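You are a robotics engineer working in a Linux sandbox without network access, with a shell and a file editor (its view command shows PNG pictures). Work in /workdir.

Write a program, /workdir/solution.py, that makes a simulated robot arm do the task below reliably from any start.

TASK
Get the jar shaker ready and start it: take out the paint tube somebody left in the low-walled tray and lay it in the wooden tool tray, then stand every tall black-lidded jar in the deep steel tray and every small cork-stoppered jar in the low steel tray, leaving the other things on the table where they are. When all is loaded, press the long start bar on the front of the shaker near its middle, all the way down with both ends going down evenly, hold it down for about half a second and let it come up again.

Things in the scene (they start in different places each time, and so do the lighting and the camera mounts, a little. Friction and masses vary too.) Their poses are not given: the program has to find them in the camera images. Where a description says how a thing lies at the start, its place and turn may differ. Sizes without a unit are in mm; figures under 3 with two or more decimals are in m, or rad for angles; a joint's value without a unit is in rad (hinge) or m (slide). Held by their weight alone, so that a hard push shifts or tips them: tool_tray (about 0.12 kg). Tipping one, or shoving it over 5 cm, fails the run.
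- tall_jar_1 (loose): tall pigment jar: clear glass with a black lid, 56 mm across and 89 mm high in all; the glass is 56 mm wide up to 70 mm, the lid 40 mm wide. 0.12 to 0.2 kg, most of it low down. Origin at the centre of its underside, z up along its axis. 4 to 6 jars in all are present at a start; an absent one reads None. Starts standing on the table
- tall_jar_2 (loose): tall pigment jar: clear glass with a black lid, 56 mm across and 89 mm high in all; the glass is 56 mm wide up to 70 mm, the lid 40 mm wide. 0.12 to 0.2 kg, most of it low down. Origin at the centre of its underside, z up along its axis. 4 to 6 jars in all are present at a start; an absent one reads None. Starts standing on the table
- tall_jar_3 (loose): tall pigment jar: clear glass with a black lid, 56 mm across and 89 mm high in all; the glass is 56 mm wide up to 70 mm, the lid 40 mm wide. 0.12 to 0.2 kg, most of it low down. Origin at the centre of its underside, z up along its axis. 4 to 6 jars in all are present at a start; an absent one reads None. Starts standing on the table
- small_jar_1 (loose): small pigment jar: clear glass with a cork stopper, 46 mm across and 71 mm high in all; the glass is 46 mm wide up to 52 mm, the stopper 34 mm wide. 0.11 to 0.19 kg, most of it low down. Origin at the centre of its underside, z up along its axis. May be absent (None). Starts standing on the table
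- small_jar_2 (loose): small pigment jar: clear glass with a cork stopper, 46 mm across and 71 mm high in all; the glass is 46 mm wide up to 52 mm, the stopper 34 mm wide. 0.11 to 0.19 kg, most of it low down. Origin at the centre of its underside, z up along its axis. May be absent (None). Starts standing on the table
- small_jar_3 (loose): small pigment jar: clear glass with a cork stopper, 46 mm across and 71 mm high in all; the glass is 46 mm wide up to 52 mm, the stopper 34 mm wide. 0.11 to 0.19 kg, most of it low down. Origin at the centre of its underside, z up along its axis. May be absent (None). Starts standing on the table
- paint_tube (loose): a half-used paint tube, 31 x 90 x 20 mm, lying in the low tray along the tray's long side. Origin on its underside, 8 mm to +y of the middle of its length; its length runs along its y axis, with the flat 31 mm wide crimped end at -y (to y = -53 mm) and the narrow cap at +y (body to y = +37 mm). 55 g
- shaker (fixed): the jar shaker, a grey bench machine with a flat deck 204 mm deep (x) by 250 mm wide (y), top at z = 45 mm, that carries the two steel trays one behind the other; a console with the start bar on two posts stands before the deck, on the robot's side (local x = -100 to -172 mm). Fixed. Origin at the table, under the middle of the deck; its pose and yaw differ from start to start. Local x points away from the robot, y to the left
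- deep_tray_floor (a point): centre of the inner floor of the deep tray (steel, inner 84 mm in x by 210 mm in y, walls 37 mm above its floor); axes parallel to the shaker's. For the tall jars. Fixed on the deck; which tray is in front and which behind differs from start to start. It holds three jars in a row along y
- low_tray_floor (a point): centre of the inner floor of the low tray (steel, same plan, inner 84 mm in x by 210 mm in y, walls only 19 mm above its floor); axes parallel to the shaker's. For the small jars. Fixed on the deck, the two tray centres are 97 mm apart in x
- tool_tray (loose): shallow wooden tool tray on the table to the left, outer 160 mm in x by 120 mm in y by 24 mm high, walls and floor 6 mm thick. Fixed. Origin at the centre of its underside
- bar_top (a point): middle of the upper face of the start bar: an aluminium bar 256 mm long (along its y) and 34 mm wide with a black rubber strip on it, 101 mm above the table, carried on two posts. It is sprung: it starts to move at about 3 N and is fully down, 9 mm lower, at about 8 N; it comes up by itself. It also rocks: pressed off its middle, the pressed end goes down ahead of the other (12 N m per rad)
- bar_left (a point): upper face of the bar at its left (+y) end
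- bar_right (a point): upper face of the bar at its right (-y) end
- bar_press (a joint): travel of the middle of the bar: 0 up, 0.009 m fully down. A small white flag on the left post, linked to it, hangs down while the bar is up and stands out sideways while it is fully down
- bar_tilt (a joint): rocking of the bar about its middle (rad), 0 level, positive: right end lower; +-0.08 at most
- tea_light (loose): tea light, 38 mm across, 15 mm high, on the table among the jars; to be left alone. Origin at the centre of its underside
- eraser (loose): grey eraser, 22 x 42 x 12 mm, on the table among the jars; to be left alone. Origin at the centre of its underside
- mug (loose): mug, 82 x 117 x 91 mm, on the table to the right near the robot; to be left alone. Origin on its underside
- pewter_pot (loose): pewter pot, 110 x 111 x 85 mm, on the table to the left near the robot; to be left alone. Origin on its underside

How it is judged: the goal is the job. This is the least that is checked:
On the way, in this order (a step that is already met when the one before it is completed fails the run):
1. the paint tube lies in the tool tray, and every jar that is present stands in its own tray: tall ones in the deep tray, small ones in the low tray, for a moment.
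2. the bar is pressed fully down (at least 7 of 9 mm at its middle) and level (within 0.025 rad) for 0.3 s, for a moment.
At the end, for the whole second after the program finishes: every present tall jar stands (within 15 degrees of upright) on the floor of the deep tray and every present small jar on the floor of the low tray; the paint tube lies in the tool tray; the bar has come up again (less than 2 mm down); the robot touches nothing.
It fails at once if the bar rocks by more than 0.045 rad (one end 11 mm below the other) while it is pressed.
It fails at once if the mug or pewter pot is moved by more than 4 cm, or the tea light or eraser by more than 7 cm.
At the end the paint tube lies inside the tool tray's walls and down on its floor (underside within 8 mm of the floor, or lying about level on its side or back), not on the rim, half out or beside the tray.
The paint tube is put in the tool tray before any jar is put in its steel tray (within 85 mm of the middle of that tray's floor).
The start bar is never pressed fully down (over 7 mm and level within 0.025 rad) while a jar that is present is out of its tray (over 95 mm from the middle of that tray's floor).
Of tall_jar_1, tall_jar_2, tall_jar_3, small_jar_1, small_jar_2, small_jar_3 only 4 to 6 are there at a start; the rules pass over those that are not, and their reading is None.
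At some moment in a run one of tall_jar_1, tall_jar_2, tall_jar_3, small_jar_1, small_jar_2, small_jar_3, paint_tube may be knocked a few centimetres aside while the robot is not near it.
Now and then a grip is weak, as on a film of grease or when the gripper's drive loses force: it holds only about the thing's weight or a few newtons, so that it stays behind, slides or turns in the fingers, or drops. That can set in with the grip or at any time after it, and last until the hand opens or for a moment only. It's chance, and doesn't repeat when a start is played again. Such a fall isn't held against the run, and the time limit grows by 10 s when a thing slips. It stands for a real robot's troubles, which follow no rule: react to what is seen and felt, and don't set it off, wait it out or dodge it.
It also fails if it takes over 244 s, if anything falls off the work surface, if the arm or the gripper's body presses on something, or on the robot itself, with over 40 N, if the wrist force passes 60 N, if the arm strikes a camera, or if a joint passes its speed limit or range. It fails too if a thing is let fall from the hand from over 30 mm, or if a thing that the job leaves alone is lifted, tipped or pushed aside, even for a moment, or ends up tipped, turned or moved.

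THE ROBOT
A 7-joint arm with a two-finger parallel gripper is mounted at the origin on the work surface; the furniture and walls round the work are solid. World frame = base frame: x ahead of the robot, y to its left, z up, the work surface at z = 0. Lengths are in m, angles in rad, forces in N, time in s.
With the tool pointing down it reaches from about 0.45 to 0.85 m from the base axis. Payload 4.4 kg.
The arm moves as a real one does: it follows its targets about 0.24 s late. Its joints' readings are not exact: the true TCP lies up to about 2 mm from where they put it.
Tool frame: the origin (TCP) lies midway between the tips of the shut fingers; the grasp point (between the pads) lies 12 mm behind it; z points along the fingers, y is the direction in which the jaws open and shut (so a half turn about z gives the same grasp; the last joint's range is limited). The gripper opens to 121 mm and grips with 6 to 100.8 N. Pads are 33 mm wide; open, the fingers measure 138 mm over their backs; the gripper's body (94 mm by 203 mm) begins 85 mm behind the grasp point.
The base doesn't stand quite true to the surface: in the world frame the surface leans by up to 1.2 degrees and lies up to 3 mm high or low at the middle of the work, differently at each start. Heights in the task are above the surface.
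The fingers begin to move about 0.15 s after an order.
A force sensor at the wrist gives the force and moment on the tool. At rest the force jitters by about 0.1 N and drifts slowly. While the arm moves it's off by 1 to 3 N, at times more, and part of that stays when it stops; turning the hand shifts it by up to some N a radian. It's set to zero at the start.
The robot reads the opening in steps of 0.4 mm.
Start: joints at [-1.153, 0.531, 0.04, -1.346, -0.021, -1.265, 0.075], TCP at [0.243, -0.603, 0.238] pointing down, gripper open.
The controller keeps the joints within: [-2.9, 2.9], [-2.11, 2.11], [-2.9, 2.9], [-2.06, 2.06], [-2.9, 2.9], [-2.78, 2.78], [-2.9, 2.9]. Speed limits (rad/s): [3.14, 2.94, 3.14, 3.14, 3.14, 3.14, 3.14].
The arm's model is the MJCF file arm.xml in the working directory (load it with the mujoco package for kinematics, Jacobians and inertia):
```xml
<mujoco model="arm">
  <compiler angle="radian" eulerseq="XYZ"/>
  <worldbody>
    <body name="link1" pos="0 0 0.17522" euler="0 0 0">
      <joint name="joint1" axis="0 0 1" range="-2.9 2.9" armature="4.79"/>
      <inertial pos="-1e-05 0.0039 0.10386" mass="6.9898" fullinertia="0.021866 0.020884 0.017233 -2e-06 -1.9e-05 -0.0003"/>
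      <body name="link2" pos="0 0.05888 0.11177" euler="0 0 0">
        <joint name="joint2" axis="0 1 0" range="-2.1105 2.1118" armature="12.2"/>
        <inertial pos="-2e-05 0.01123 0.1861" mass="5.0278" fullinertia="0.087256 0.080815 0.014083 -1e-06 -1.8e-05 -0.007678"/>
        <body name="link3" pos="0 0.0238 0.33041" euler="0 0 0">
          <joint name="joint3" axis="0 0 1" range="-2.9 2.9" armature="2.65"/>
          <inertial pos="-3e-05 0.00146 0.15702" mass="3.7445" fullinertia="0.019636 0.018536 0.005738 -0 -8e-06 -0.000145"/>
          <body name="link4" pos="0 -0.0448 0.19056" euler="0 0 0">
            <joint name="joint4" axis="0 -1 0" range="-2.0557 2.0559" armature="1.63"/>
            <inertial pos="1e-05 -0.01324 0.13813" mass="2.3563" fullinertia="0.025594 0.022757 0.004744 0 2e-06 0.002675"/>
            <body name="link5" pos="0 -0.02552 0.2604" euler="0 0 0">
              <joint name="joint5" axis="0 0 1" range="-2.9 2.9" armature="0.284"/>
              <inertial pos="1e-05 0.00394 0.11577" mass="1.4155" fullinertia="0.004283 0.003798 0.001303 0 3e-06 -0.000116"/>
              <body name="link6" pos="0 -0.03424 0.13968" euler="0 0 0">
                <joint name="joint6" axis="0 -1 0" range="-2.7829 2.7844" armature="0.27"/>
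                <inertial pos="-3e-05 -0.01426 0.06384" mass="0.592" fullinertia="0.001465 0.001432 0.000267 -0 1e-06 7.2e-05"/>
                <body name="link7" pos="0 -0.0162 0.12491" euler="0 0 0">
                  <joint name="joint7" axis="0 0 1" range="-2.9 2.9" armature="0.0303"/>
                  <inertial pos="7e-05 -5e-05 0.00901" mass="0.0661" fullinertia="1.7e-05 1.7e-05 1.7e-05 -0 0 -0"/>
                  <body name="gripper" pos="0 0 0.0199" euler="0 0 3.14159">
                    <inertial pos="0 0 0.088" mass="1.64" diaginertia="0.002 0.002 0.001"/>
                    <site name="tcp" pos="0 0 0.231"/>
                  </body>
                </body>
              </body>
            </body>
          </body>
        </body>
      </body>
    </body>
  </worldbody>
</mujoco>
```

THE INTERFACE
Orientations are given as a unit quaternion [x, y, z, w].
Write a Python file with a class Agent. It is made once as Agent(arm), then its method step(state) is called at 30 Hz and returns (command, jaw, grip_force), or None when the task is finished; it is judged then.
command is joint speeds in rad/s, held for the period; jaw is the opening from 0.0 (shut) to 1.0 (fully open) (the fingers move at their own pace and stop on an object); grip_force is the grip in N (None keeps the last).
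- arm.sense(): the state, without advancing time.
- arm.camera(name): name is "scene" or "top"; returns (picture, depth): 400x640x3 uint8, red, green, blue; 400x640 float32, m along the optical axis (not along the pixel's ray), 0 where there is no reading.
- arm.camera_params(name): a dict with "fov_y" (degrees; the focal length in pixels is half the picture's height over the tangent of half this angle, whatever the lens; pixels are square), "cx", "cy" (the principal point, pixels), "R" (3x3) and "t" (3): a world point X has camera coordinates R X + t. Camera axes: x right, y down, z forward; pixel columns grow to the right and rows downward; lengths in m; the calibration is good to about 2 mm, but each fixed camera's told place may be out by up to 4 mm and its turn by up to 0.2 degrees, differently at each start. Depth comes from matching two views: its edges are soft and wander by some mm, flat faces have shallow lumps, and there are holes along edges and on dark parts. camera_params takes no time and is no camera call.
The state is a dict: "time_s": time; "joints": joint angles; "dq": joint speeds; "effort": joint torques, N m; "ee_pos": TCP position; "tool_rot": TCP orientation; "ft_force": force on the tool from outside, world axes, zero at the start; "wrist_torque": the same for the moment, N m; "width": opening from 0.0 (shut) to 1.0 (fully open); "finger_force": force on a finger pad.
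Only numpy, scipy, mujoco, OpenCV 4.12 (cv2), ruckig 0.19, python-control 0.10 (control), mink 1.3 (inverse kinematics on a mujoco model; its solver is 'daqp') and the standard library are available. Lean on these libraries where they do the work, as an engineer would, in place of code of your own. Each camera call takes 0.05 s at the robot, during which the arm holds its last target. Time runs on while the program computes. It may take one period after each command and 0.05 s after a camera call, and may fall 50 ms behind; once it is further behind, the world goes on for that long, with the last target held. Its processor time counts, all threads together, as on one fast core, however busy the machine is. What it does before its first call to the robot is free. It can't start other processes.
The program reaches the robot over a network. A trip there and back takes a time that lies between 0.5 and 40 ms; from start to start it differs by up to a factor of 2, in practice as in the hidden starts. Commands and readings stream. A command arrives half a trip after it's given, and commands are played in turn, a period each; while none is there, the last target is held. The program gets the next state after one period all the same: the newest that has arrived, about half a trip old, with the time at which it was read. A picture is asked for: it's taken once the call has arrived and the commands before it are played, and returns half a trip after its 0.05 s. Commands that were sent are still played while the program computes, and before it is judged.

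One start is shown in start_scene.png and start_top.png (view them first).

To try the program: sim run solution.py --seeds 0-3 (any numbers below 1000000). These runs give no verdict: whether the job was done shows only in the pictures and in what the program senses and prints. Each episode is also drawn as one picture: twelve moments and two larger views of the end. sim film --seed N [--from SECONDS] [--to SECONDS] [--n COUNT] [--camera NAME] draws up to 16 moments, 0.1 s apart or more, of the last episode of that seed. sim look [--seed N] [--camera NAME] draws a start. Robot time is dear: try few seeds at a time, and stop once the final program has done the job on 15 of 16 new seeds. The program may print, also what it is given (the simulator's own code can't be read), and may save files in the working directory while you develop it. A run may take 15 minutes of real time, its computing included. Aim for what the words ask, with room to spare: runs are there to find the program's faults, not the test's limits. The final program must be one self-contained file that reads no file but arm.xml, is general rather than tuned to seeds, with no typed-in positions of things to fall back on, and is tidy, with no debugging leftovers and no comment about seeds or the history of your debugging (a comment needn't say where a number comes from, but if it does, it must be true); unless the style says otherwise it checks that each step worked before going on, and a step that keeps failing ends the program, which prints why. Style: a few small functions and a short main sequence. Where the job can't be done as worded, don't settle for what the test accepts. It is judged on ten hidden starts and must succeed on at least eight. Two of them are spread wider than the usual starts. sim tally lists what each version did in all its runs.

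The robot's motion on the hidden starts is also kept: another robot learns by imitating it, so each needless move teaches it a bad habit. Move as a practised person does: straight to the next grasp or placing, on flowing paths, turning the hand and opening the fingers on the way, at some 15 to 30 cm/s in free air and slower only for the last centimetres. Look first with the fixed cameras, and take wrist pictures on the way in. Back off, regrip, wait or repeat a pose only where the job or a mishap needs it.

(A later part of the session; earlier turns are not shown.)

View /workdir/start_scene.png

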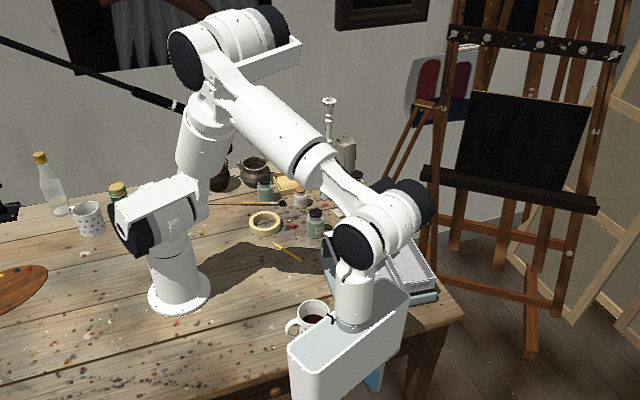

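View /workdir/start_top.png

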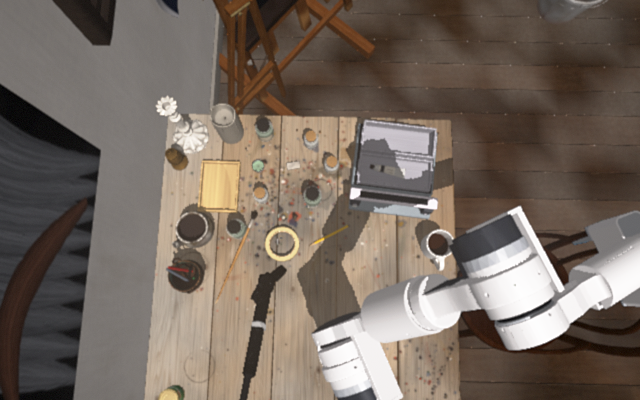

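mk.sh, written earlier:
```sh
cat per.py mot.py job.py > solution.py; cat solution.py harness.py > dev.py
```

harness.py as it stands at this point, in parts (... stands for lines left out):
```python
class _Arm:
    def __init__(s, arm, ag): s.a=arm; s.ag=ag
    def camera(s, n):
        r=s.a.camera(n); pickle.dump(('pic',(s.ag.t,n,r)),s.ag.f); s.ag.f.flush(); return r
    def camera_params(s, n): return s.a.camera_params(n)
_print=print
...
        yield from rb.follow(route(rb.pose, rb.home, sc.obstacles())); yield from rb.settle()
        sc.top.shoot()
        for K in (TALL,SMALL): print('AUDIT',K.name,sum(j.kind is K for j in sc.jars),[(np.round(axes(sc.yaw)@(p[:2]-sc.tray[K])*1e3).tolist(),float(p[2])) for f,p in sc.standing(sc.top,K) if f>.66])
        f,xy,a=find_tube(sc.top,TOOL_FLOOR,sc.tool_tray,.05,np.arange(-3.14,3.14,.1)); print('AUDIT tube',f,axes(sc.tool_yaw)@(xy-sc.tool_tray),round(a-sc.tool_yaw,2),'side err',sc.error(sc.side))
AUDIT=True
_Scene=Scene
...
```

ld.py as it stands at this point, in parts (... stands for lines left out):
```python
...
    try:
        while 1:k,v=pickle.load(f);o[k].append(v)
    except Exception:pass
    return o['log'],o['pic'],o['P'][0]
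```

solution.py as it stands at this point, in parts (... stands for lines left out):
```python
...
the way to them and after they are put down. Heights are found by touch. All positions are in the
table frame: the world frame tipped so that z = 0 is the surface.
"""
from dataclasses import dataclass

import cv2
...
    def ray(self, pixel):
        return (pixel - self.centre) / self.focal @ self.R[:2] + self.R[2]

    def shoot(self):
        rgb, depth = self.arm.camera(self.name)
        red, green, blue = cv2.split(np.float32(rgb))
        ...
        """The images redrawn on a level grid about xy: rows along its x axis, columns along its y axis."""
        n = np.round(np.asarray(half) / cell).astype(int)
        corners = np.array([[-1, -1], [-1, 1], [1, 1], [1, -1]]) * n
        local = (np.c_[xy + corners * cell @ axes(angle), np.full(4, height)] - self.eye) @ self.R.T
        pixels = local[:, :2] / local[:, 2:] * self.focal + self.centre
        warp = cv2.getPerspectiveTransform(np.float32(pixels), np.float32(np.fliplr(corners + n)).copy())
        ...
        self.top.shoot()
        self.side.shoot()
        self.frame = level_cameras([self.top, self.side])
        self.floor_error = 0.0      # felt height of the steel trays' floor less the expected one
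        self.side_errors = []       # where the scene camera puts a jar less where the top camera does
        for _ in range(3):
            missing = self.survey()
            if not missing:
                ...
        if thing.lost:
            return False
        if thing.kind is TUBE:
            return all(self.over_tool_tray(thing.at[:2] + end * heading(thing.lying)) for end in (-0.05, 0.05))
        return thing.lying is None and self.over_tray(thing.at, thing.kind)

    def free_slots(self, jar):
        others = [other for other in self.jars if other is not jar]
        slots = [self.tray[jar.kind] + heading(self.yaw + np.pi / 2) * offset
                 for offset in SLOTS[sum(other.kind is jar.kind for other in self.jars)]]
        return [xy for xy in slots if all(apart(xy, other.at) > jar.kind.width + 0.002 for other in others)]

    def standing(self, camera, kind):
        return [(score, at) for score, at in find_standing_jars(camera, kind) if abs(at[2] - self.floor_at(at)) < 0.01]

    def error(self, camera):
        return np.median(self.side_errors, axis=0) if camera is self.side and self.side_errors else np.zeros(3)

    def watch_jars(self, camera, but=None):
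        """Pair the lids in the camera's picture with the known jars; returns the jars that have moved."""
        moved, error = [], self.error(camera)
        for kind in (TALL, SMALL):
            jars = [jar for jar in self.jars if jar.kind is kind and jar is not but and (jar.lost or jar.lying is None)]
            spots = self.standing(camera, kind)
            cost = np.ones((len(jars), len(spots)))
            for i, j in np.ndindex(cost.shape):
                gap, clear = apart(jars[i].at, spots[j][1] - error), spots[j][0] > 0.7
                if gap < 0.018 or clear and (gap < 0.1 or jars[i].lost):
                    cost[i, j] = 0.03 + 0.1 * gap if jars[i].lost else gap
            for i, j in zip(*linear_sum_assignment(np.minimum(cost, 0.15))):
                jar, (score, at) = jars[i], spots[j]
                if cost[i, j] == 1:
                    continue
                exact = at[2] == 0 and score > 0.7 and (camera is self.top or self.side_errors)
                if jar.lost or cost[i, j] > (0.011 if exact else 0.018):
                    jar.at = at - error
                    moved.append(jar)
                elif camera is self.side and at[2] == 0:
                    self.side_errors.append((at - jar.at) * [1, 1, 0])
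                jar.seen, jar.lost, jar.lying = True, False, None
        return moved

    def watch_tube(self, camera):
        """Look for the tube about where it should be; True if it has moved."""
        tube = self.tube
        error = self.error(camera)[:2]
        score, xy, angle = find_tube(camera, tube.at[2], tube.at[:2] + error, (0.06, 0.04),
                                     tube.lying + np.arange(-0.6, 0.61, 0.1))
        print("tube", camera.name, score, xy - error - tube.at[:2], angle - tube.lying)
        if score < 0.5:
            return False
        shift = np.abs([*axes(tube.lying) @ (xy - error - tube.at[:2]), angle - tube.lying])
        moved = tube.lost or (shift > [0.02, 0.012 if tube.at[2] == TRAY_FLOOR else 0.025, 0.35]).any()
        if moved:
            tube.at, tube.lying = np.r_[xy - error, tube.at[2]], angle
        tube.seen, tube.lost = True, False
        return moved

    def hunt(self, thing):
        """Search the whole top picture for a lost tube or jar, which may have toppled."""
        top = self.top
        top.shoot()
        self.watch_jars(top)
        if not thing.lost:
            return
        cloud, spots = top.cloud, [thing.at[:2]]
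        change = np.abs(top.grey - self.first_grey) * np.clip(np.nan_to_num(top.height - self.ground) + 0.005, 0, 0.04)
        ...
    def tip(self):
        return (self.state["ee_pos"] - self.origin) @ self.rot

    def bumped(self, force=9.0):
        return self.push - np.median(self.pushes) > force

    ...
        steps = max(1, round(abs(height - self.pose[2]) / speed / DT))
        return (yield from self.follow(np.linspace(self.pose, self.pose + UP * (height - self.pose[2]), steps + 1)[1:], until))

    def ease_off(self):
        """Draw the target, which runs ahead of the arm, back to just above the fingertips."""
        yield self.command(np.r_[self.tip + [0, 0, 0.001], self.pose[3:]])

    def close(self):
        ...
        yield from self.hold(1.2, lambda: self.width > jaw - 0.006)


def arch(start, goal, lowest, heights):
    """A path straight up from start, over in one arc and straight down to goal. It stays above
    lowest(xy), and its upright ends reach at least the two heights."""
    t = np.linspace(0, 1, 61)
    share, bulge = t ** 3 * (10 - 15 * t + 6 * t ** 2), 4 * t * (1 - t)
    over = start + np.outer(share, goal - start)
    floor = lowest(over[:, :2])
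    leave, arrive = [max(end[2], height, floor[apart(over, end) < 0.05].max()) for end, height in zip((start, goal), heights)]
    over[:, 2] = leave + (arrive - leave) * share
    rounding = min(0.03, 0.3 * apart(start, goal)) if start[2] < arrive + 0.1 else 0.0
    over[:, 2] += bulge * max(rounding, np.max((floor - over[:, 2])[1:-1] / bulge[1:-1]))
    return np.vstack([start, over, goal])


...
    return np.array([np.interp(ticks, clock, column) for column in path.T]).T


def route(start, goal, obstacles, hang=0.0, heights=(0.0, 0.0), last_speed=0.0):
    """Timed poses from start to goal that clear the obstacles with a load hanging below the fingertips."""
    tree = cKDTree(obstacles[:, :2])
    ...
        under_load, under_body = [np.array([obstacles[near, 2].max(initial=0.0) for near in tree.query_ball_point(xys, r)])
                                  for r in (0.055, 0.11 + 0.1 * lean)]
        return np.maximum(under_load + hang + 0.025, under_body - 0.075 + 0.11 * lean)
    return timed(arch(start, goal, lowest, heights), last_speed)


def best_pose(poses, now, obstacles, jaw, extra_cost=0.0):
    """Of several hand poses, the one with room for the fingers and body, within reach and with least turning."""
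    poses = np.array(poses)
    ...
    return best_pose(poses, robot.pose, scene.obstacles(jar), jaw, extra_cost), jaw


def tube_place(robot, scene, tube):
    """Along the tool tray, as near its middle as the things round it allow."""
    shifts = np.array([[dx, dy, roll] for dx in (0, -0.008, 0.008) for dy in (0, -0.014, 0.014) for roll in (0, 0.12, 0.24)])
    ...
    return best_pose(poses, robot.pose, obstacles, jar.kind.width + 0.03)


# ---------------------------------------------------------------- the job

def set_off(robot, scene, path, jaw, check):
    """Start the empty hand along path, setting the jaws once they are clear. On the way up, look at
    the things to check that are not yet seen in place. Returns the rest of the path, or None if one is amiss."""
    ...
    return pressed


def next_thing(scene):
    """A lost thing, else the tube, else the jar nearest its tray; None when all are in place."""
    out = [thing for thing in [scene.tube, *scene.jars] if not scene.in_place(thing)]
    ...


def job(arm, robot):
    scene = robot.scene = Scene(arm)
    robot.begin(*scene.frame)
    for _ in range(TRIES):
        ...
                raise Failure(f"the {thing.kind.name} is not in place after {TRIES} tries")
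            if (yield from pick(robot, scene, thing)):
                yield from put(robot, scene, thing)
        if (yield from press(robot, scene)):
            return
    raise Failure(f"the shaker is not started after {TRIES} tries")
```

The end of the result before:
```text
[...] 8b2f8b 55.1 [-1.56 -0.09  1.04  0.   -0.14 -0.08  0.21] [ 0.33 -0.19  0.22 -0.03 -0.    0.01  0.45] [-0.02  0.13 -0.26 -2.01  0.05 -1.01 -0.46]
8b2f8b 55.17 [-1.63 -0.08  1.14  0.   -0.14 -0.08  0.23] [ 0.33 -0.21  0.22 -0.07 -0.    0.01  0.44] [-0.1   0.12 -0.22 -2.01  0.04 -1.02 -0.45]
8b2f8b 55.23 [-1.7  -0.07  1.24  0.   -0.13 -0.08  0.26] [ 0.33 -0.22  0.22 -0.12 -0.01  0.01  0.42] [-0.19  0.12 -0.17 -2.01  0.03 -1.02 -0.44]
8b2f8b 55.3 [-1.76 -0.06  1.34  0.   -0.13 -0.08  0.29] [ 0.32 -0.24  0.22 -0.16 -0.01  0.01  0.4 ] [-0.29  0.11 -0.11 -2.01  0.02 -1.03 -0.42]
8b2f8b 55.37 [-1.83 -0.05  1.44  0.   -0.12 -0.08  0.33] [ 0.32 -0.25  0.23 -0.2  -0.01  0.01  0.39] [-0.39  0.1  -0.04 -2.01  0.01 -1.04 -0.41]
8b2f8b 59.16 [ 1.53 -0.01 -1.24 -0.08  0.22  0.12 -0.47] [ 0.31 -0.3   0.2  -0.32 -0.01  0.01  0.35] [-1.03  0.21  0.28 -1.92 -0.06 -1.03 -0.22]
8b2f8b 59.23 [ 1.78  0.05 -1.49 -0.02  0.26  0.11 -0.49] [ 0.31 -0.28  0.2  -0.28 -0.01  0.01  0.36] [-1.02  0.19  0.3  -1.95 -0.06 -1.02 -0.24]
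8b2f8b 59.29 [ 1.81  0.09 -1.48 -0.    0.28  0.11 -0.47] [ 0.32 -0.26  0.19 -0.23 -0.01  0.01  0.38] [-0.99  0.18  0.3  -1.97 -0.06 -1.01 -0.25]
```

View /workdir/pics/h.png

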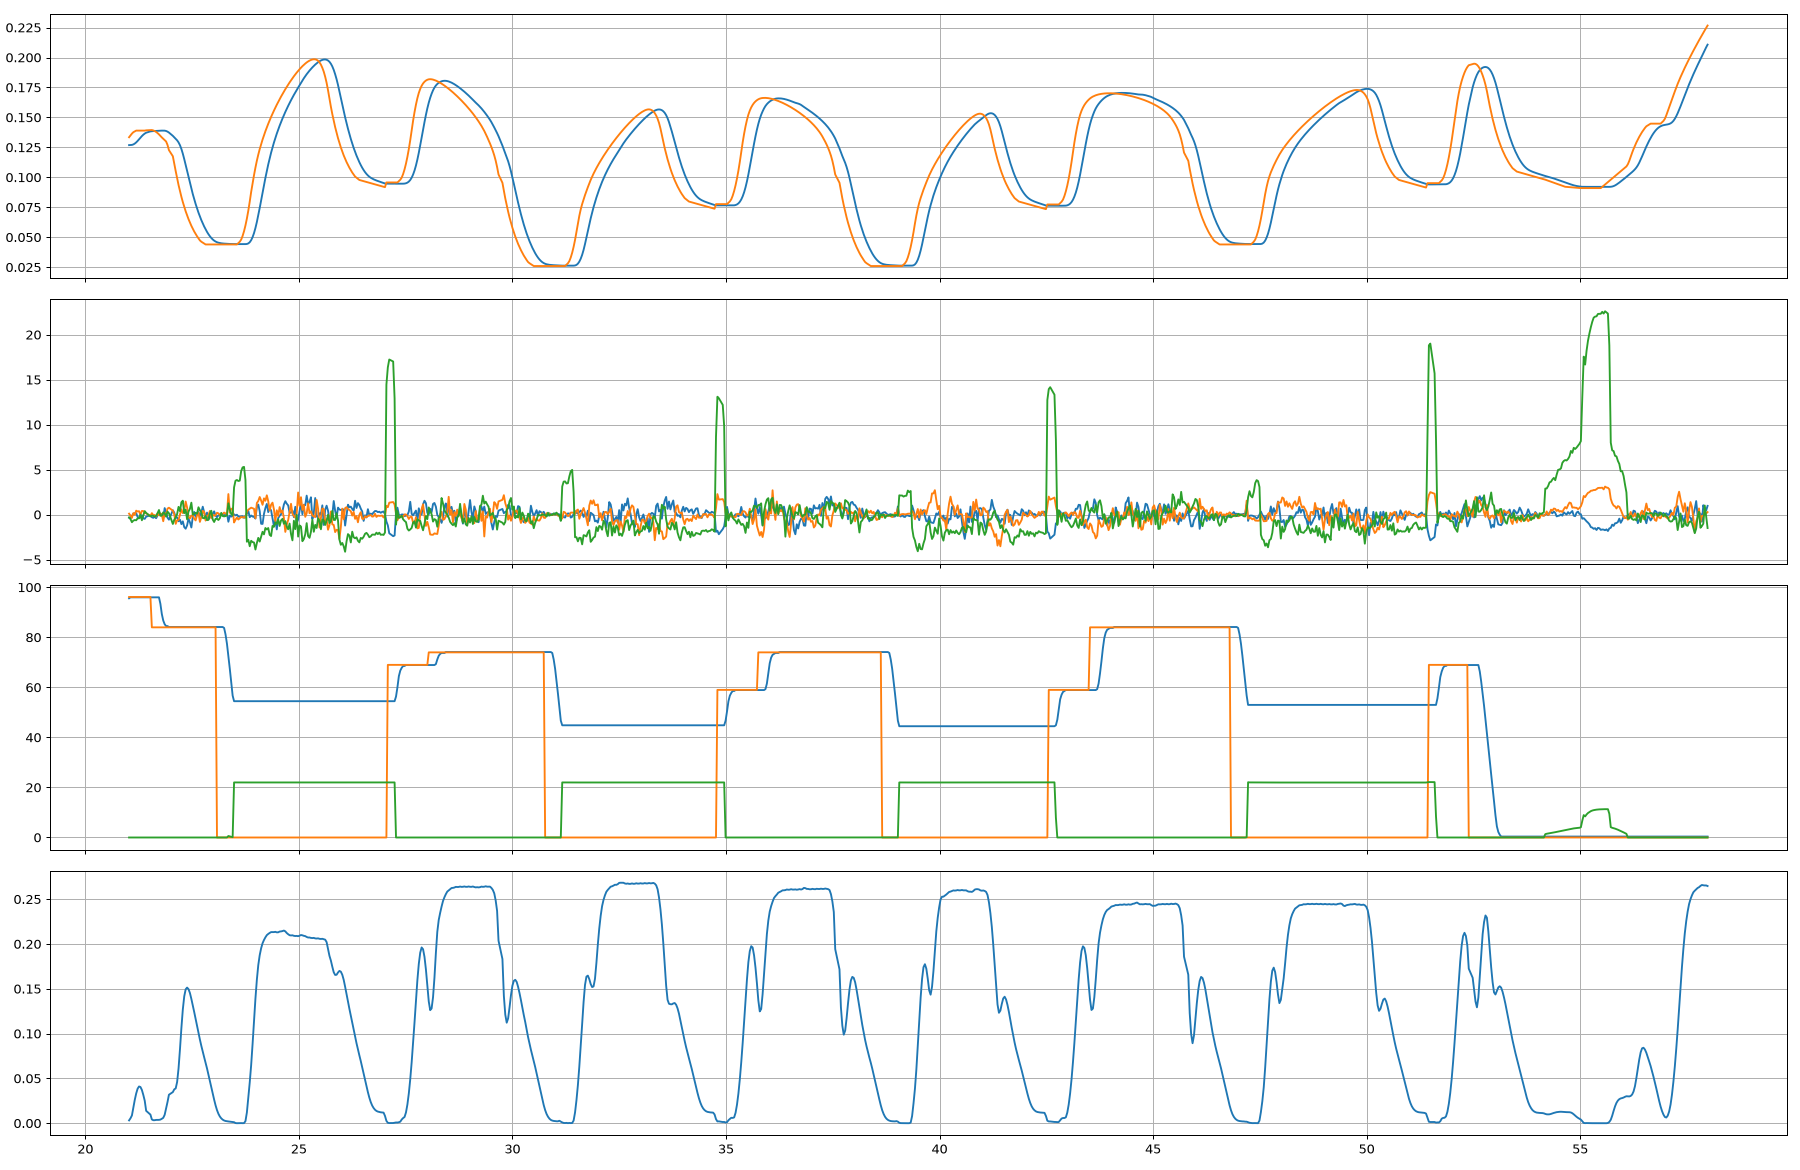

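```bash
cd /workdir; python - <<'E'
s=open('solution.py').read()
def rep(a,b,n=1):
    global s
    assert s.count(a)>=1,a
    s=s.replace(a,b)
def cut(a,b,new):
    global s
    i=s.index(a);j=s.index(b,i);s=s[:i]+new+s[j:]
rep("""        self.floor_error = 0.0      # felt height of the steel trays' floor less the expected one
        self.side_errors = []       # where the scene camera puts a jar less where the top camera does
""","""        self.errors = defaultdict(list)     # by camera and floor: where jars were seen less where they stand
""")
rep("from dataclasses","from collections import defaultdict\nfrom dataclasses")
rep("""    def shoot(self):""","""    def pixel(self, points):
        local = (points - self.eye) @ self.R.T
        return local[:, :2] / local[:, 2:] * self.focal + self.centre

    def shoot(self):""")
cut("        local = (np.c_[xy + corners","        warp =","        pixels = self.pixel(np.c_[xy + corners * cell @ axes(angle), np.full(4, height)])\n")
cut("    def free_slots","    def hunt",'''    def free_slots(self, jar):
        """The jar's free places in its tray: the regular ones, or else the roomiest gap."""
        def room(xy):
            return min(apart(xy, other.at) - (jar.kind.width + other.kind.width) / 2 for other in self.jars if other is not jar)
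        along, end = heading(self.yaw + np.pi / 2), TRAY_HALF[1] - jar.kind.width / 2 - 0.009
        slots = self.tray[jar.kind] + np.outer(SLOTS[sum(other.kind is jar.kind for other in self.jars)], along)
        gap = max(self.tray[jar.kind] + np.outer(np.linspace(-end, end, 21), along), key=room)
        return [xy for xy in slots if room(xy) > 0.005] or [xy for xy in [gap] if room(xy) > 0.008]

    def standing(self, camera, kind):
        return [(score, at) for score, at in find_standing_jars(camera, kind) if abs(at[2] - self.floor_at(at)) < 0.01]

    def error(self, camera, floor):
        samples = self.errors[camera, floor > 0] or self.errors[camera, False]
        return np.median(samples, axis=0) if samples else np.zeros(3)

    def watch_jars(self, camera, held=None):
        """Pair the lids in the camera's picture with the known jars; returns the jars that have moved."""
        moved = []
        for kind in (TALL, SMALL):
            jars = [jar for jar in self.jars if jar.kind is kind and jar is not held and (jar.lost or jar.lying is None)]
            spots = [(score > 0.7, at, at - self.error(camera, at[2])) for score, at in self.standing(camera, kind)]
            cost = np.full((len(jars), len(spots)), 0.15)
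            for i, j in np.ndindex(cost.shape):
                clear, gap = spots[j][0], apart(jars[i].at, spots[j][2])
                if gap < 0.018 or clear and (gap < 0.1 or jars[i].lost):
                    cost[i, j] = 0.03 + 0.1 * gap if jars[i].lost else gap
            for i, j in zip(*linear_sum_assignment(cost)):
                if cost[i, j] == 0.15:
                    continue
                jar, (clear, raw, at) = jars[i], spots[j]
                samples = self.errors[camera, at[2] > 0]
                if cost[i, j] > (0.01 if clear and samples else 0.018):
                    jar.at = at
                    moved.append(jar)
                elif clear:
                    samples.append((raw - jar.at) * [1, 1, 0])
                jar.seen, jar.lost, jar.lying = True, False, None
        return moved

    def vacated(self, jar):
        """Does the scene camera see through the place where the jar should stand?"""
        camera, kind = self.side, jar.kind
        points = np.array([jar.at + self.error(camera, jar.at[2]) + camera.R[0] * across * kind.width + [0, 0, up * kind.height]
                           for across in (-0.25, 0, 0.25) for up in (0.3, 0.45, 0.6, 0.75)])
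        cols, rows = np.round(camera.pixel(points)).astype(int).T
        beyond = camera.depth[rows, cols] - (points - camera.eye) @ camera.R[2]
        print("beyond", beyond)
        return np.mean(beyond > 0.015) > 0.2

    def watch_tube(self, camera):
        """Look for the tube about where it should be."""
        tube = self.tube
        score, xy, angle = find_tube(camera, tube.at[2], tube.at[:2], (0.05, 0.05), tube.lying + np.arange(-0.6, 0.61, 0.12))
        print("tube", camera.name, score, xy - tube.at[:2], angle - tube.lying)
        if score > 0.53:
            tube.at, tube.lying, tube.seen, tube.lost = np.r_[xy, tube.at[2]], angle, True, False

''')
rep("for end in (-0.05, 0.05))","for end in (-0.043, 0.043))")
rep("""    over = start + np.outer(share, goal - start)
""","""    over = start + np.outer(share, goal - start)
    # Bow outwards where the straight way would pass too near the base.
    radius = np.linalg.norm(over[:, :2], axis=1)
    short = np.minimum(radius[0] + (radius[-1] - radius[0]) * share, 0.49) - radius
    bow = share * (1 - share)
    over[:, :2] *= (1 + bow * max(0, np.max(short[1:-1] / bow[1:-1])) / radius)[:, None]
""")
rep('''    def bumped(''','''    def correct_height(self, error):
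        """Raise the table frame by an error found by touch."""
        self.origin, self.pose = self.origin + error * self.rot[:, 2], self.pose - UP * error

    def bumped(''')
rep('''    def ease_off(self):
        """Draw the target, which runs ahead of the arm, back to just above the fingertips."""
        yield self.command(np.r_[self.tip + [0, 0, 0.001], self.pose[3:]])''','''    def ease_off(self, above=0.001):
        """Draw the target, which runs ahead of the arm, back to the fingertips."""
        yield self.command(np.r_[self.tip + [0, 0, above], self.pose[3:]])''')
rep('''def best_pose(''','''def legs(path, height):
    """Split a route into the way up and clear, the way over, and the way down from height."""
    away = apart(path, path[0]) > 0.03
    clear = away.argmax() if away.any() else path[:, 2].argmax()
    return np.split(path, [clear, max(clear, len(path) - np.argmax(path[::-1, 2] > height))])


def best_pose(''')
cut("def tube_place","# ---------------------------------------------------------------- the job",'''def tube_place(scene, tube, grasp):
    """Along the tool tray, as near its middle as the things round it allow."""
    shifts = np.array([[dx, dy, roll] for dx in (0, -0.008, 0.008) for dy in (0, -0.014, 0.014) for roll in (0, 0.12, 0.24)])
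    poses = [[*scene.tool_tray + shift[:2] @ axes(scene.tool_yaw), TOOL_FLOOR + 0.002, scene.tool_yaw, 0, shift[2]]
             for shift in shifts]
    return best_pose(poses, grasp, scene.obstacles(), 0.03, 40 * np.linalg.norm(shifts[:, :2], axis=1))


def jar_place(scene, jar, grasp):
    """In the farthest free slot, with the fingers across the tray; back where it was if there is none."""
    poses = [[*xy, TRAY_FLOOR + grasp[2] - jar.at[2], scene.yaw + side * np.pi / 2, *grasp[4:6]]
             for xy in scene.free_slots(jar)[:1] for side in (-1, 1)]
    return best_pose(poses, grasp, scene.obstacles(jar), jar.kind.width) if poses else grasp


def upright_place(scene, jar, grasp):
    """For a toppled jar: stood up on a clear patch of table near where it lay."""
    side = np.sign(np.cos(grasp[3] - jar.lying))
    pitch = side * max(side * grasp[4] - np.pi / 2, -1.15)
    obstacles = scene.obstacles(jar)
    spots = WORK_MIDDLE + np.mgrid[-0.08:0.1:0.02, -0.2:0.23:0.02].reshape(2, -1).T
    room = np.minimum(cKDTree(obstacles[:, :2]).query(spots)[0], 0.09)
    xy = spots[np.argmax(room - 0.05 * apart(spots, jar.at))]
    poses = [[*xy, jar.kind.height / 2 + 0.003, yaw, pitch, 0] for yaw in np.arange(-2.4, 3, 0.15)]
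    return best_pose(poses, grasp, obstacles, jar.kind.width + 0.03)


''')
cut("def set_off","def next_thing",'''def disturbed(scene, xy, held=None):
    """A last look under the hand: has a jar moved about xy?"""
    before = {jar: jar.at for jar in scene.jars}
    scene.side.shoot()
    moved = scene.watch_jars(scene.side, held)
    if moved: print("moved", [(before[jar], jar.at) for jar in moved])
    return any(min(apart(xy, before[jar]), apart(xy, jar.at)) < 0.11 for jar in moved)


def feel_tube_floor(robot, tube):
    """Lower the fingers beside the tube until they touch what it lies on; False if they land on something else."""
    def met():
        return robot.bumped(3.0)
    if (yield from robot.creep(tube.at[2] + 0.004, 2 * CREEP, met)) or (yield from robot.creep(tube.at[2] - 0.012, CREEP, met)):
        error = robot.tip[2] - tube.at[2]
        print("floor", error)
        yield from robot.ease_off()
        if error > 0.011:
            return False
        if tube.tries == 1:
            robot.correct_height(error)
    return True


def pick(robot, scene, thing):
    """Go to a thing and grip it; True if it is in the hand."""
    kind = thing.kind
    grasp, jaw = (tube_grasp if kind is TUBE else jar_grasp)(robot, scene, thing)
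    print("pick", kind.name, thing.at, thing.lying, grasp)
    top = thing.at[2] + kind.height
    path = route(robot.pose, grasp, scene.obstacles(), 0.0, top + 0.04, 2 * CREEP if kind is TUBE else 0.0)
    up, over, down = legs(path, top + 0.035)
    yield from robot.follow(up)
    robot.jaw = jaw
    yield from robot.follow(over)
    if thing.lying is None:
        thing.seen = False
        changed = disturbed(scene, thing.at)
        thing.lost = not thing.seen and scene.vacated(thing)
        if changed or thing.lost:
            return False
    thing.lost = True
    if (yield from robot.follow(down, robot.bumped)):
        yield from robot.ease_off()
    elif kind is not TUBE or (yield from feel_tube_floor(robot, thing)):
        yield from robot.settle()
        yield from robot.close()
        thing.lost = not 0.65 * kind.width < robot.width < kind.width + 0.012
    print("width", robot.width, thing.lost)
    return not thing.lost


def set_down(robot, scene, thing, place, hang, doubt):
    """Carry the thing to place and lower it until it bears; the floor may come up to doubt too soon.
    Returns "down", "slipped", or "blocked" if something is seen or felt to be in the way."""
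    least = robot.width - (0.009 if thing.kind is TUBE else 0.005)

    def stop(force):
        return lambda: robot.width < least or robot.bumped(force)
    path = route(robot.pose, place + UP * doubt, scene.obstacles(thing), hang + doubt, 0.0, CREEP)
    up, over, down = legs(path, TRAY_FLOOR + thing.kind.height + hang)
    company = any(jar is not thing and apart(jar.at, place) < 0.16 and jar.at[2] > 0 for jar in scene.jars)
    stopped = yield from robot.follow([*up, *over], stop(9.0))
    if not stopped and company and disturbed(scene, place, thing):
        return "blocked"
    stopped = stopped or (yield from robot.follow(down, stop(9.0))) or (yield from robot.creep(place[2] - 0.012, CREEP, stop(2.2)))
    print("put", stopped, robot.tip - place[:3], robot.width, place)
    if robot.width < least:
        return "slipped"
    yield from robot.ease_off()
    return "down" if apart(robot.pose, place) < 0.012 and robot.pose[2] < place[2] + doubt + 0.027 else "blocked"


def put(robot, scene, thing):
    """Take the gripped thing to its place and let go of it there, unless it is lost on the way."""
    kind, grasp = thing.kind, robot.pose
    toppled = kind is not TUBE and thing.lying is not None
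    choose = tube_place if kind is TUBE else upright_place if toppled else jar_place
    hang = kind.height * 0.6 if toppled else max(grasp[2] - thing.at[2], 0.01)
    place, doubt, thing.seen = choose(scene, thing, grasp), 0.012 if toppled else 0.004, False
    for _ in range(TRIES):
        outcome = yield from set_down(robot, scene, thing, place, hang, doubt)
        if outcome == "down":
            break
        print(f"The {kind.name} {'slipped' if outcome == 'slipped' else 'is blocked'}.")
        if outcome == "slipped":
            yield from robot.close()
            doubt = 0.045
            if robot.width < 0.008:
                thing.lost = True
                for jar in scene.jars:
                    jar.seen = False
                return
        # Held by its very end, a thing goes back down for a better grip if it has not got far.
        place = grasp if outcome == "slipped" and apart(robot.pose, grasp) < 0.08 else choose(scene, thing, grasp)
    else:
        raise Failure(f"the {kind.name} cannot be set down")
    thing.lost = kind is TUBE and robot.pose[2] > place[2] + 0.008
    if place is not grasp:
        thing.at = np.r_[place[:2], scene.floor_at(place)]
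        thing.lying = thing.lying + place[3] - grasp[3] if kind is TUBE else None
    yield from release(robot, scene, thing, kind.width + (0.024 if toppled else 0.013))


def release(robot, scene, thing, jaw):
    """Open the hand, meanwhile looking over the rest of the table."""
    robot.jaw = jaw
    yield from robot.hold(DT)
    camera = scene.side if thing.kind is TUBE else scene.top
    camera.shoot()
    print("moved", [jar.at for jar in scene.watch_jars(camera, thing)])
    if camera is scene.top:
        scene.watch_tube(camera)
    yield from robot.open(jaw)


def recover(robot, scene, thing):
    """Find a lost thing: from just above it if possible, else with the arm out of the top camera's way."""
    if robot.jaw < robot.width - 0.008:
        yield from robot.open(robot.width + 0.012)
    height = scene.floor_at(robot.pose) + thing.kind.height + 0.06
    if robot.pose[2] < height:
        yield from robot.follow(timed(np.array([robot.pose, robot.pose + UP * (height - robot.pose[2])])))
    yield from robot.settle()
    scene.side.shoot()
    scene.watch_tube(scene.side) if thing.kind is TUBE else scene.watch_jars(scene.side)
    if thing.lost:
        yield from robot.follow(route(robot.pose, robot.home, scene.obstacles()))
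        yield from robot.settle()
    for _ in range(3):
        if thing.lost:
            scene.hunt(thing)
            yield from robot.hold(0.5 if thing.lost else 0.0)
    if thing.lost:
        raise Failure(f"cannot find the {thing.kind.name}")


def all_loaded(robot, scene):
    """Has everything been seen in its place? What has not counts as lost."""
    things = [scene.tube, *scene.jars]
    for _ in range(2):
        scene.side.shoot()
        scene.watch_jars(scene.side)
        if not scene.tube.seen:
            scene.watch_tube(scene.side)
        if all(thing.seen for thing in things):
            break
        yield from robot.settle()
    for thing in things:
        thing.lost = not thing.seen
    return all(scene.in_place(thing) for thing in things)


def push_bar(robot):
    """From just above the bar, press it to its stop, hold it and let it up; True if it went all the way down."""
    above = robot.pose
    if not (yield from robot.creep(above[2] - 0.016, CREEP, lambda: robot.bumped(1.8) and robot.tip[2] < above[2] + 0.002)):
        raise Failure("the start bar is not where it was seen")
    top, rest = robot.tip[2], np.median(robot.pushes)

    def at_stop():
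        return robot.push - rest > 10.0
    if not (yield from robot.creep(top - BAR_TRAVEL, 1.3 * CREEP, at_stop)):
        yield from robot.creep(top - BAR_TRAVEL - 0.004, 0.003, at_stop)
    pressed = at_stop() and top - robot.tip[2] > BAR_TRAVEL - 0.0015
    print("press", top, robot.tip, robot.push - rest, above)
    yield from robot.ease_off(-0.0008)
    yield from robot.hold(0.35)
    print("held", robot.tip, robot.push - rest)
    stuck = yield from robot.creep(top + 0.006, 3 * CREEP, lambda: robot.tip[2] < top - 0.002 and robot.push - rest < 0.3)
    yield from robot.follow(timed(np.array([robot.pose, above + UP * 0.04])))
    yield from robot.settle()
    if stuck:
        raise Failure("the start bar stays down")
    return pressed


def start_shaker(robot, scene):
    """Check the load on the way to the bar, then press it with shut fingers; True if both went well."""
    poses = [[*scene.bar - 0.03 * abs(roll) * heading(scene.yaw), BAR_TOP + 0.005, scene.yaw + side * np.pi / 2, 0, roll]
             for side in (-1, 1) for roll in np.arange(-0.24, 0.25, 0.04)]
    above = best_pose(poses, robot.pose, np.zeros((0, 3)), 0.0)
    up, over, down = legs(route(robot.pose, above, scene.obstacles(), last_speed=CREEP), above[2])
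    yield from robot.follow(up)
    robot.jaw = 0.0
    if not (yield from all_loaded(robot, scene)):
        return False
    yield from robot.follow([*over, *down])
    yield from robot.hold(0.6, lambda: robot.width < 0.004)
    return (yield from push_bar(robot))


''')
rep("yield from press(robot","yield from start_shaker(robot")
rep("robot.scene = ","")
rep("""def arch(start, goal, lowest, heights):""","def arch(start, goal, lowest, approach):")
rep("and its upright ends reach at least the two heights.","and comes straight down from at least the approach height.")
rep("""    leave, arrive = [max(end[2], height, floor[apart(over, end) < 0.05].max()) for end, height in zip((start, goal), heights)]
""","""    leave = max(start[2], floor[apart(over, start) < 0.05].max())
    arrive = max(goal[2], floor[apart(over, goal) < 0.05].max(), approach)
""")
rep("heights=(0.0, 0.0)","approach=0.0");rep("lowest, heights)","lowest, approach)")
open('solution.py','w').write(s)
h=open('harness.py').read()
h=h.replace("sc.error(sc.side)","sc.error(sc.side,0),sc.error(sc.side,1)").replace("pickle.dump(('pic',(s.ag.t,n,r)),s.ag.f)","pickle.dump(('pic',(s.ag.t,n,(r[0],(r[1]*1e4).astype('u2')))),s.ag.f if s.ag.f.tell()<5e7 else open(os.devnull,'wb'))")
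open('harness.py','w').write(h)
E
rm runs/*.pk; sed -i "s/    return o\['log'\],o\['pic'\]/    return o['log'],[(t,n,(r[0],r[1].astype('f4')\/1e4)) for t,n,r in o['pic']]/" ld.py
sh mk.sh; sim run dev.py --seeds 5-8 | sed 's/array//g'
```

```text
seed 5: ran (68.02 s, 0.58 s of it while the program computed)
  peaks (forces smoothed over 0.04 s; joint_speed as a share of its limit): {'wrist_N': 26.88, 'joint_speed': 0.4}
  printed:
    LOG runs/8cf32b.pk
    0.0 pick paint tube [ 0.616 -0.134  0.051] 1.5707963267948961 [ 0.617 -0.132  0.073 -1.571  0.     0.     0.   ]
    5.6 floor -0.0018553460840918731
    6.1 width 0.024461740422721267 False
    10.8 put True [ 0.001  0.    -0.001] 0.024461740422721267 [0.45  0.389 0.008 0.03  0.    0.    1.012]
    10.9 moved []
    11.1 pick small jar [0.65 0.1  0.  ] None [0.65  0.1   0.026 0.15  0.    0.    0.   ]
    13.4 beyond [-0.038 -0.031 -0.026 -0.004 -0.038 -0.034 -0.029 -0.016 -0.035 -0.032 -0.008    nan]
    15.1 width 0.04484652410832232 False
    18.4 put True [ 0.001 -0.     0.   ] 0.04484652410832232 [ 0.616 -0.197  0.077  1.511  0.     0.     0.   ]
    18.5 moved []
    18.5 tube top 0.75439894 [ 0.001 -0.004] -0.020000000000000018
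    18.7 pick tall jar [0.418 0.096 0.   ] None [ 0.418  0.096  0.044  0.9    0.2    0.    -0.053]
    22.5 width 0.054112334874504626 False
    26.0 put True [ 0.001 -0.    -0.   ] 0.054112334874504626 [ 0.52  -0.191  0.095  1.511  0.2    0.     0.   ]
    26.1 moved []
    26.1 tube top 0.7446604 [0. 0.] 0.0
    26.3 pick tall jar [0.588 0.18  0.   ] None [0.588 0.18  0.044 1.5   0.    0.    0.282]
    30.1 width 0.05448296730515191 False
    33.7 put True [ 0.001 -0.    -0.   ] 0.05448296730515191 [ 0.523 -0.125  0.095  1.511  0.     0.     0.   ]
    33.7 moved []
    33.7 tube top 0.7221616 [0. 0.] 0.0
    34.0 pick tall jar [0.457 0.206 0.   ] None [0.457 0.206 0.044 1.5   0.    0.    0.095]
    37.6 width 0.053000437582562746 False
    40.8 put True [ 0.001 -0.     0.003] 0.052629805151915454 [ 0.527 -0.059  0.095  1.511  0.     0.     0.   ]
    40.8 moved []
    40.8 tube top 0.66631335 [0. 0.] 0.0
    41.1 pick small jar [0.592 0.28  0.   ] None [0.592 0.28  0.026 1.35  0.    0.    0.628]
    44.8 width 0.04447589167767503 False
    48.7 put True [ 0.001 -0.001 -0.   ] 0.04447589167767503 [ 0.62  -0.131  0.077  1.511  0.     0.     0.   ]
    48.8 moved []
    48.8 tube top 0.8004259 [0. 0.] 0.0
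    49.0 pick small jar [0.505 0.307 0.   ] None [ 0.505  0.307  0.026  1.5   -0.2    0.     0.569]
    53.1 width 0.04484652410832232 False
    57.0 put True [ 0.001 -0.     0.   ] 0.04484652410832232 [ 0.624 -0.065  0.077  1.511 -0.2    0.     0.   ]
    57.0 moved []
    57.0 tube top 0.6991353 [0. 0.] 0.0
    61.2 press 0.10207722221302883 [ 0.434 -0.12   0.093] 11.859445841032413 [ 0.433 -0.12   0.106  1.511  0.     0.04  -0.072]
    61.5 held [ 0.434 -0.12   0.093] 17.276480618279553
    62.9 FINISHED
    66.7 AUDIT tall jar 3 [([1.0, 66.0], 0.051), ([0.0, 1.0], 0.051), ([2.0, -68.0], 0.051)]
    66.7 AUDIT small jar 3 [([-1.0, -3.0], 0.051), ([-1.0, 64.0], 0.051), ([11.0, -81.0], 0.051)]
    66.7 AUDIT tube 0.7151976 [ 0.001 -0.018] -3.17 side err [ 0.001 -0.     0.   ] [ 0.002 -0.001  0.   ]
seed 6: ran (73.93 s, 0.68 s of it while the program computed)
  peaks (forces smoothed over 0.04 s; joint_speed as a share of its limit): {'wrist_N': 21.55, 'joint_speed': 0.43}
  printed:
    LOG runs/f97090.pk
    0.0 pick paint tube [ 0.617 -0.193  0.051] 1.600796326794896 [ 0.617 -0.19   0.073 -1.541  0.     0.     0.   ]
    5.6 floor -0.0035549456414665503
    6.0 width 0.024461740422721267 False
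    10.9 put True [0.    0.001 0.   ] 0.024461740422721267 [0.401 0.454 0.008 0.06  0.    0.    1.149]
    11.0 moved []
    11.2 pick tall jar [0.655 0.04  0.   ] None [0.655 0.04  0.044 0.15  0.    0.    0.   ]
    15.4 width 0.053741702443857335 False
    19.0 put True [ 0.001 -0.     0.   ] 0.053741702443857335 [ 0.517 -0.226  0.095  1.541  0.     0.     0.   ]
    19.0 moved [([0.432, 0.269, 0.   ])]
    19.0 tube top 0.7531364 [ 0.003 -0.004] 0.029999999999999805
    19.3 pick tall jar [0.554 0.17  0.   ] None [0.554 0.17  0.044 1.5   0.    0.    0.244]
    23.1 width 0.053000437582562746 False
    26.7 put True [ 0.001 -0.    -0.   ] 0.053000437582562746 [ 0.519 -0.16   0.095  1.541  0.     0.     0.   ]
    26.8 moved []
    26.8 tube top 0.77062464 [0. 0.] 0.0
    27.0 pick tall jar [0.432 0.269 0.   ] None [0.432 0.269 0.044 1.35  0.    0.    0.171]
    31.0 width 0.05485359973579921 False
    35.0 put True [ 0.001 -0.    -0.001] 0.05485359973579921 [ 0.521 -0.094  0.095  1.541  0.     0.     0.   ]
    35.1 moved []
    35.1 tube top 0.6183349 [0. 0.] 0.0
    35.3 pick small jar [0.539 0.292 0.   ] None [0.539 0.292 0.026 1.2   0.    0.    0.67 ]
    39.2 width 0.04484652410832232 False
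    43.5 put True [ 0.    -0.    -0.001] 0.04484652410832232 [ 0.614 -0.229  0.077  1.541  0.     0.     0.   ]
    43.5 moved []
    43.5 tube top 0.7654854 [0. 0.] 0.0
    43.8 pick small jar [0.465 0.327 0.   ] None [0.465 0.327 0.026 1.5   0.    0.    0.779]
    48.3 width 0.04410525924702774 False
    52.6 put True [ 0.    -0.    -0.001] 0.04410525924702774 [ 0.616 -0.163  0.077  1.541  0.     0.     0.   ]
    52.7 moved []
    52.7 tube top 0.718886 [0. 0.] 0.0
    52.9 pick small jar [0.561 0.404 0.   ] None [ 0.561  0.404  0.026 -0.    -0.1    0.     1.071]
    58.0 width 0.04484652410832232 False
    63.1 put True [ 0.001 -0.    -0.001] 0.04484652410832232 [ 0.618 -0.097  0.077  1.541 -0.1    0.     0.   ]
    63.1 moved []
    63.1 tube top 0.81395996 [0. 0.] 0.0
    67.1 press 0.10285373229262294 [ 0.43  -0.158  0.094] 10.68148515133993 [ 0.429 -0.157  0.106  1.541  0.     0.04   0.   ]
    67.5 held [ 0.43  -0.158  0.094] 19.352499873553345
    68.9 FINISHED
    72.5 AUDIT tall jar 3 [([5.0, -72.0], 0.051), ([4.0, -1.0], 0.051), ([4.0, 65.0], 0.051)]
    72.5 AUDIT small jar 3 [([4.0, -71.0], 0.051), ([4.0, 61.0], 0.051), ([4.0, -3.0], 0.051)]
    72.5 AUDIT tube 0.7469891 [ 0.003 -0.005] -3.13 side err [0.001 0.004 0.   ] [0.003 0.    0.   ]
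seed 7: ran (57.22 s, 0.6 s of it while the program computed)
  peaks (forces smoothed over 0.04 s; joint_speed as a share of its limit): {'wrist_N': 29.01, 'joint_speed': 0.42}
  printed:
    LOG runs/979776.pk
    0.0 pick paint tube [ 0.52  -0.132  0.051] 1.5107963267948958 [ 0.521 -0.129  0.073 -1.631  0.     0.     0.   ]
    5.2 floor 0.0008405487015018531
    5.6 width 0.024461740422721267 False
    9.9 put True [ 0.     0.    -0.002] 0.024461740422721267 [0.502 0.348 0.008 0.02  0.    0.    0.868]
    10.0 moved []
    10.2 pick small jar [0.638 0.075 0.   ] None [0.638 0.075 0.026 0.15  0.    0.    0.   ]
    13.8 width 0.04484652410832232 False
    17.3 put True [ 0.001 -0.     0.001] 0.04484652410832232 [ 0.518 -0.184  0.077  1.501  0.     0.     0.   ]
    17.4 moved []
    17.4 tube top 0.77649784 [ 0.005 -0.002] 0.040000000000000036
    17.6 pick tall jar [0.471 0.124 0.   ] None [ 0.471  0.124  0.044  1.5    0.     0.    -0.058]
    21.1 width 0.05448296730515191 False
    24.5 put True [ 0.001 -0.    -0.   ] 0.05448296730515191 [ 0.617 -0.167  0.095  1.501  0.     0.     0.   ]
    24.6 moved []
    24.6 tube top 0.79757386 [0. 0.] 0.0
    24.8 pick small jar [0.605 0.192 0.   ] None [0.605 0.192 0.026 1.5   0.    0.    0.321]
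    28.5 width 0.04484652410832232 False
    31.9 put True [ 0.001 -0.     0.001] 0.04484652410832232 [ 0.523 -0.118  0.077  1.501  0.     0.     0.   ]
    32.0 moved []
    32.0 tube top 0.7949831 [0. 0.] 0.0
    32.2 pick tall jar [0.44  0.211 0.   ] None [ 0.44   0.211  0.044  1.5    0.     0.    -0.051]
    34.2 moved [(([ 0.523, -0.118,  0.051]), ([ 0.499, -0.131,  0.051]))]
    35.9 width 0.05485359973579921 False
    39.3 put True [ 0.001 -0.    -0.   ] 0.05485359973579921 [ 0.623 -0.083  0.095  1.501  0.     0.     0.   ]
    39.3 moved []
    39.3 tube top 0.7875222 [0. 0.] 0.0
    39.6 pick small jar [0.646 0.27  0.   ] None [0.646 0.27  0.026 1.65  0.    0.    0.593]
    43.3 width 0.04447589167767503 False
    46.8 put True [ 0.001 -0.     0.   ] 0.04447589167767503 [ 0.528 -0.052  0.077  1.501  0.     0.     0.   ]
    46.8 moved []
    46.8 tube top 0.8073805 [0. 0.] 0.0
    50.4 press 0.10246043638773304 [ 0.433 -0.112  0.093] 16.414754265624207 [ 0.433 -0.112  0.106  1.501  0.     0.04  -0.097]
    50.7 held [ 0.433 -0.112  0.093] 28.09024434819218
    52.1 FINISHED
    55.9 AUDIT tall jar 2 [([5.0, -43.0], 0.051), ([5.0, 41.0], 0.051)]
    55.9 AUDIT small jar 3 [([-18.0, -22.0], 0.051), ([5.0, -74.0], 0.051), ([4.0, 64.0], 0.051)]
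    55.9 AUDIT tube 0.80101705 [-0.003 -0.002] -3.1 side err [-0.002  0.002  0.   ] [ 0.002 -0.004  0.   ]
seed 8: ran (59.73 s, 0.58 s of it while the program computed)
  peaks (forces smoothed over 0.04 s; joint_speed as a share of its limit): {'wrist_N': 21.14, 'joint_speed': 0.44}
  printed:
    LOG runs/ee71c1.pk
    0.0 pick paint tube [ 0.51  -0.139  0.051] 1.7407963267948958 [ 0.51  -0.136  0.073 -1.401  0.     0.     0.   ]
    5.3 floor -0.000433917416623443
    5.8 width 0.024832372853368558 False
    10.2 put True [0.    0.    0.001] 0.024832372853368558 [0.461 0.42  0.008 0.02  0.    0.    1.151]
    10.2 moved []
    10.5 pick tall jar [0.633 0.084 0.   ] None [ 0.633  0.084  0.044 -1.35   0.     0.     0.   ]
    14.5 width 0.05448296730515191 False
    17.9 put True [ 0. -0. -0.] 0.05448296730515191 [ 0.612 -0.179  0.095 -1.491  0.     0.     0.   ]
    17.9 moved [([0.455, 0.333, 0.   ])]
    17.9 tube top 0.7354611 [0.002 0.006] 0.020000000000000018
    18.1 pick tall jar [0.421 0.083 0.   ] None [ 0.421  0.083  0.044 -0.6    0.2    0.    -0.103]
    21.8 width 0.05485359973579921 False
    25.6 put True [ 0.    -0.    -0.001] 0.05485359973579921 [ 0.607 -0.113  0.095 -1.491  0.2    0.     0.   ]
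    25.6 moved [([ 0.604, -0.111,  0.051])]
    25.6 tube top 0.7320221 [0. 0.] 0.0
    25.9 pick small jar [0.485 0.152 0.   ] None [0.485 0.152 0.026 0.45  0.    0.    0.121]
    28.2 moved [(([ 0.604, -0.111,  0.051]), ([ 0.612, -0.18 ,  0.051]))]
    29.9 width 0.04484652410832232 False
    33.4 put True [ 0.    -0.    -0.001] 0.04484652410832232 [ 0.514 -0.163  0.077  1.651  0.     0.     0.   ]
    33.5 moved []
    33.5 tube top 0.7269006 [0. 0.] 0.0
    33.7 pick tall jar [0.636 0.215 0.   ] None [0.636 0.215 0.044 1.65  0.    0.    0.402]
    37.6 width 0.05485359973579921 False
    41.1 put True [ 0.    -0.    -0.001] 0.05485359973579921 [ 0.602 -0.047  0.095  1.651  0.     0.     0.   ]
    41.2 moved []
    41.2 tube top 0.7299507 [0. 0.] 0.0
    41.4 pick small jar [0.455 0.333 0.   ] None [ 0.455  0.333  0.026  1.65  -0.2    0.     0.324]
    45.3 width 0.04447589167767503 False
    50.0 put True [ 0.    -0.    -0.001] 0.04484652410832232 [ 0.507 -0.079  0.077 -1.491 -0.2    0.     0.   ]
    50.1 moved []
    50.1 tube top 0.6564313 [0. 0.] 0.0
    53.6 press 0.10261273353225243 [ 0.419 -0.128  0.094] 14.117850746792913 [ 0.419 -0.128  0.106 -1.491  0.    -0.08  -0.056]
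    54.0 held [ 0.419 -0.128  0.094] 15.674166092286299
    55.4 FINISHED
    58.4 AUDIT tall jar 3 [([1.0, -68.0], 0.051), ([1.0, 65.0], 0.051), ([0.0, 0.0], 0.051)]
    58.4 AUDIT small jar 2 [([0.0, 40.0], 0.051), ([-1.0, -47.0], 0.051)]
    58.4 AUDIT tube 0.73306704 [0.01 0.02] -3.13 side err [0.006 0.005 0.   ] [0.006 0.002 0.   ]
seed 5 drawn, picture: /workdir/pics/film_23_5.png
seed 6 drawn, picture: /workdir/pics/film_23_6.png
seed 7 drawn, picture: /workdir/pics/film_23_7.png
seed 8 drawn, picture: /workdir/pics/film_23_8.png
4 run
```

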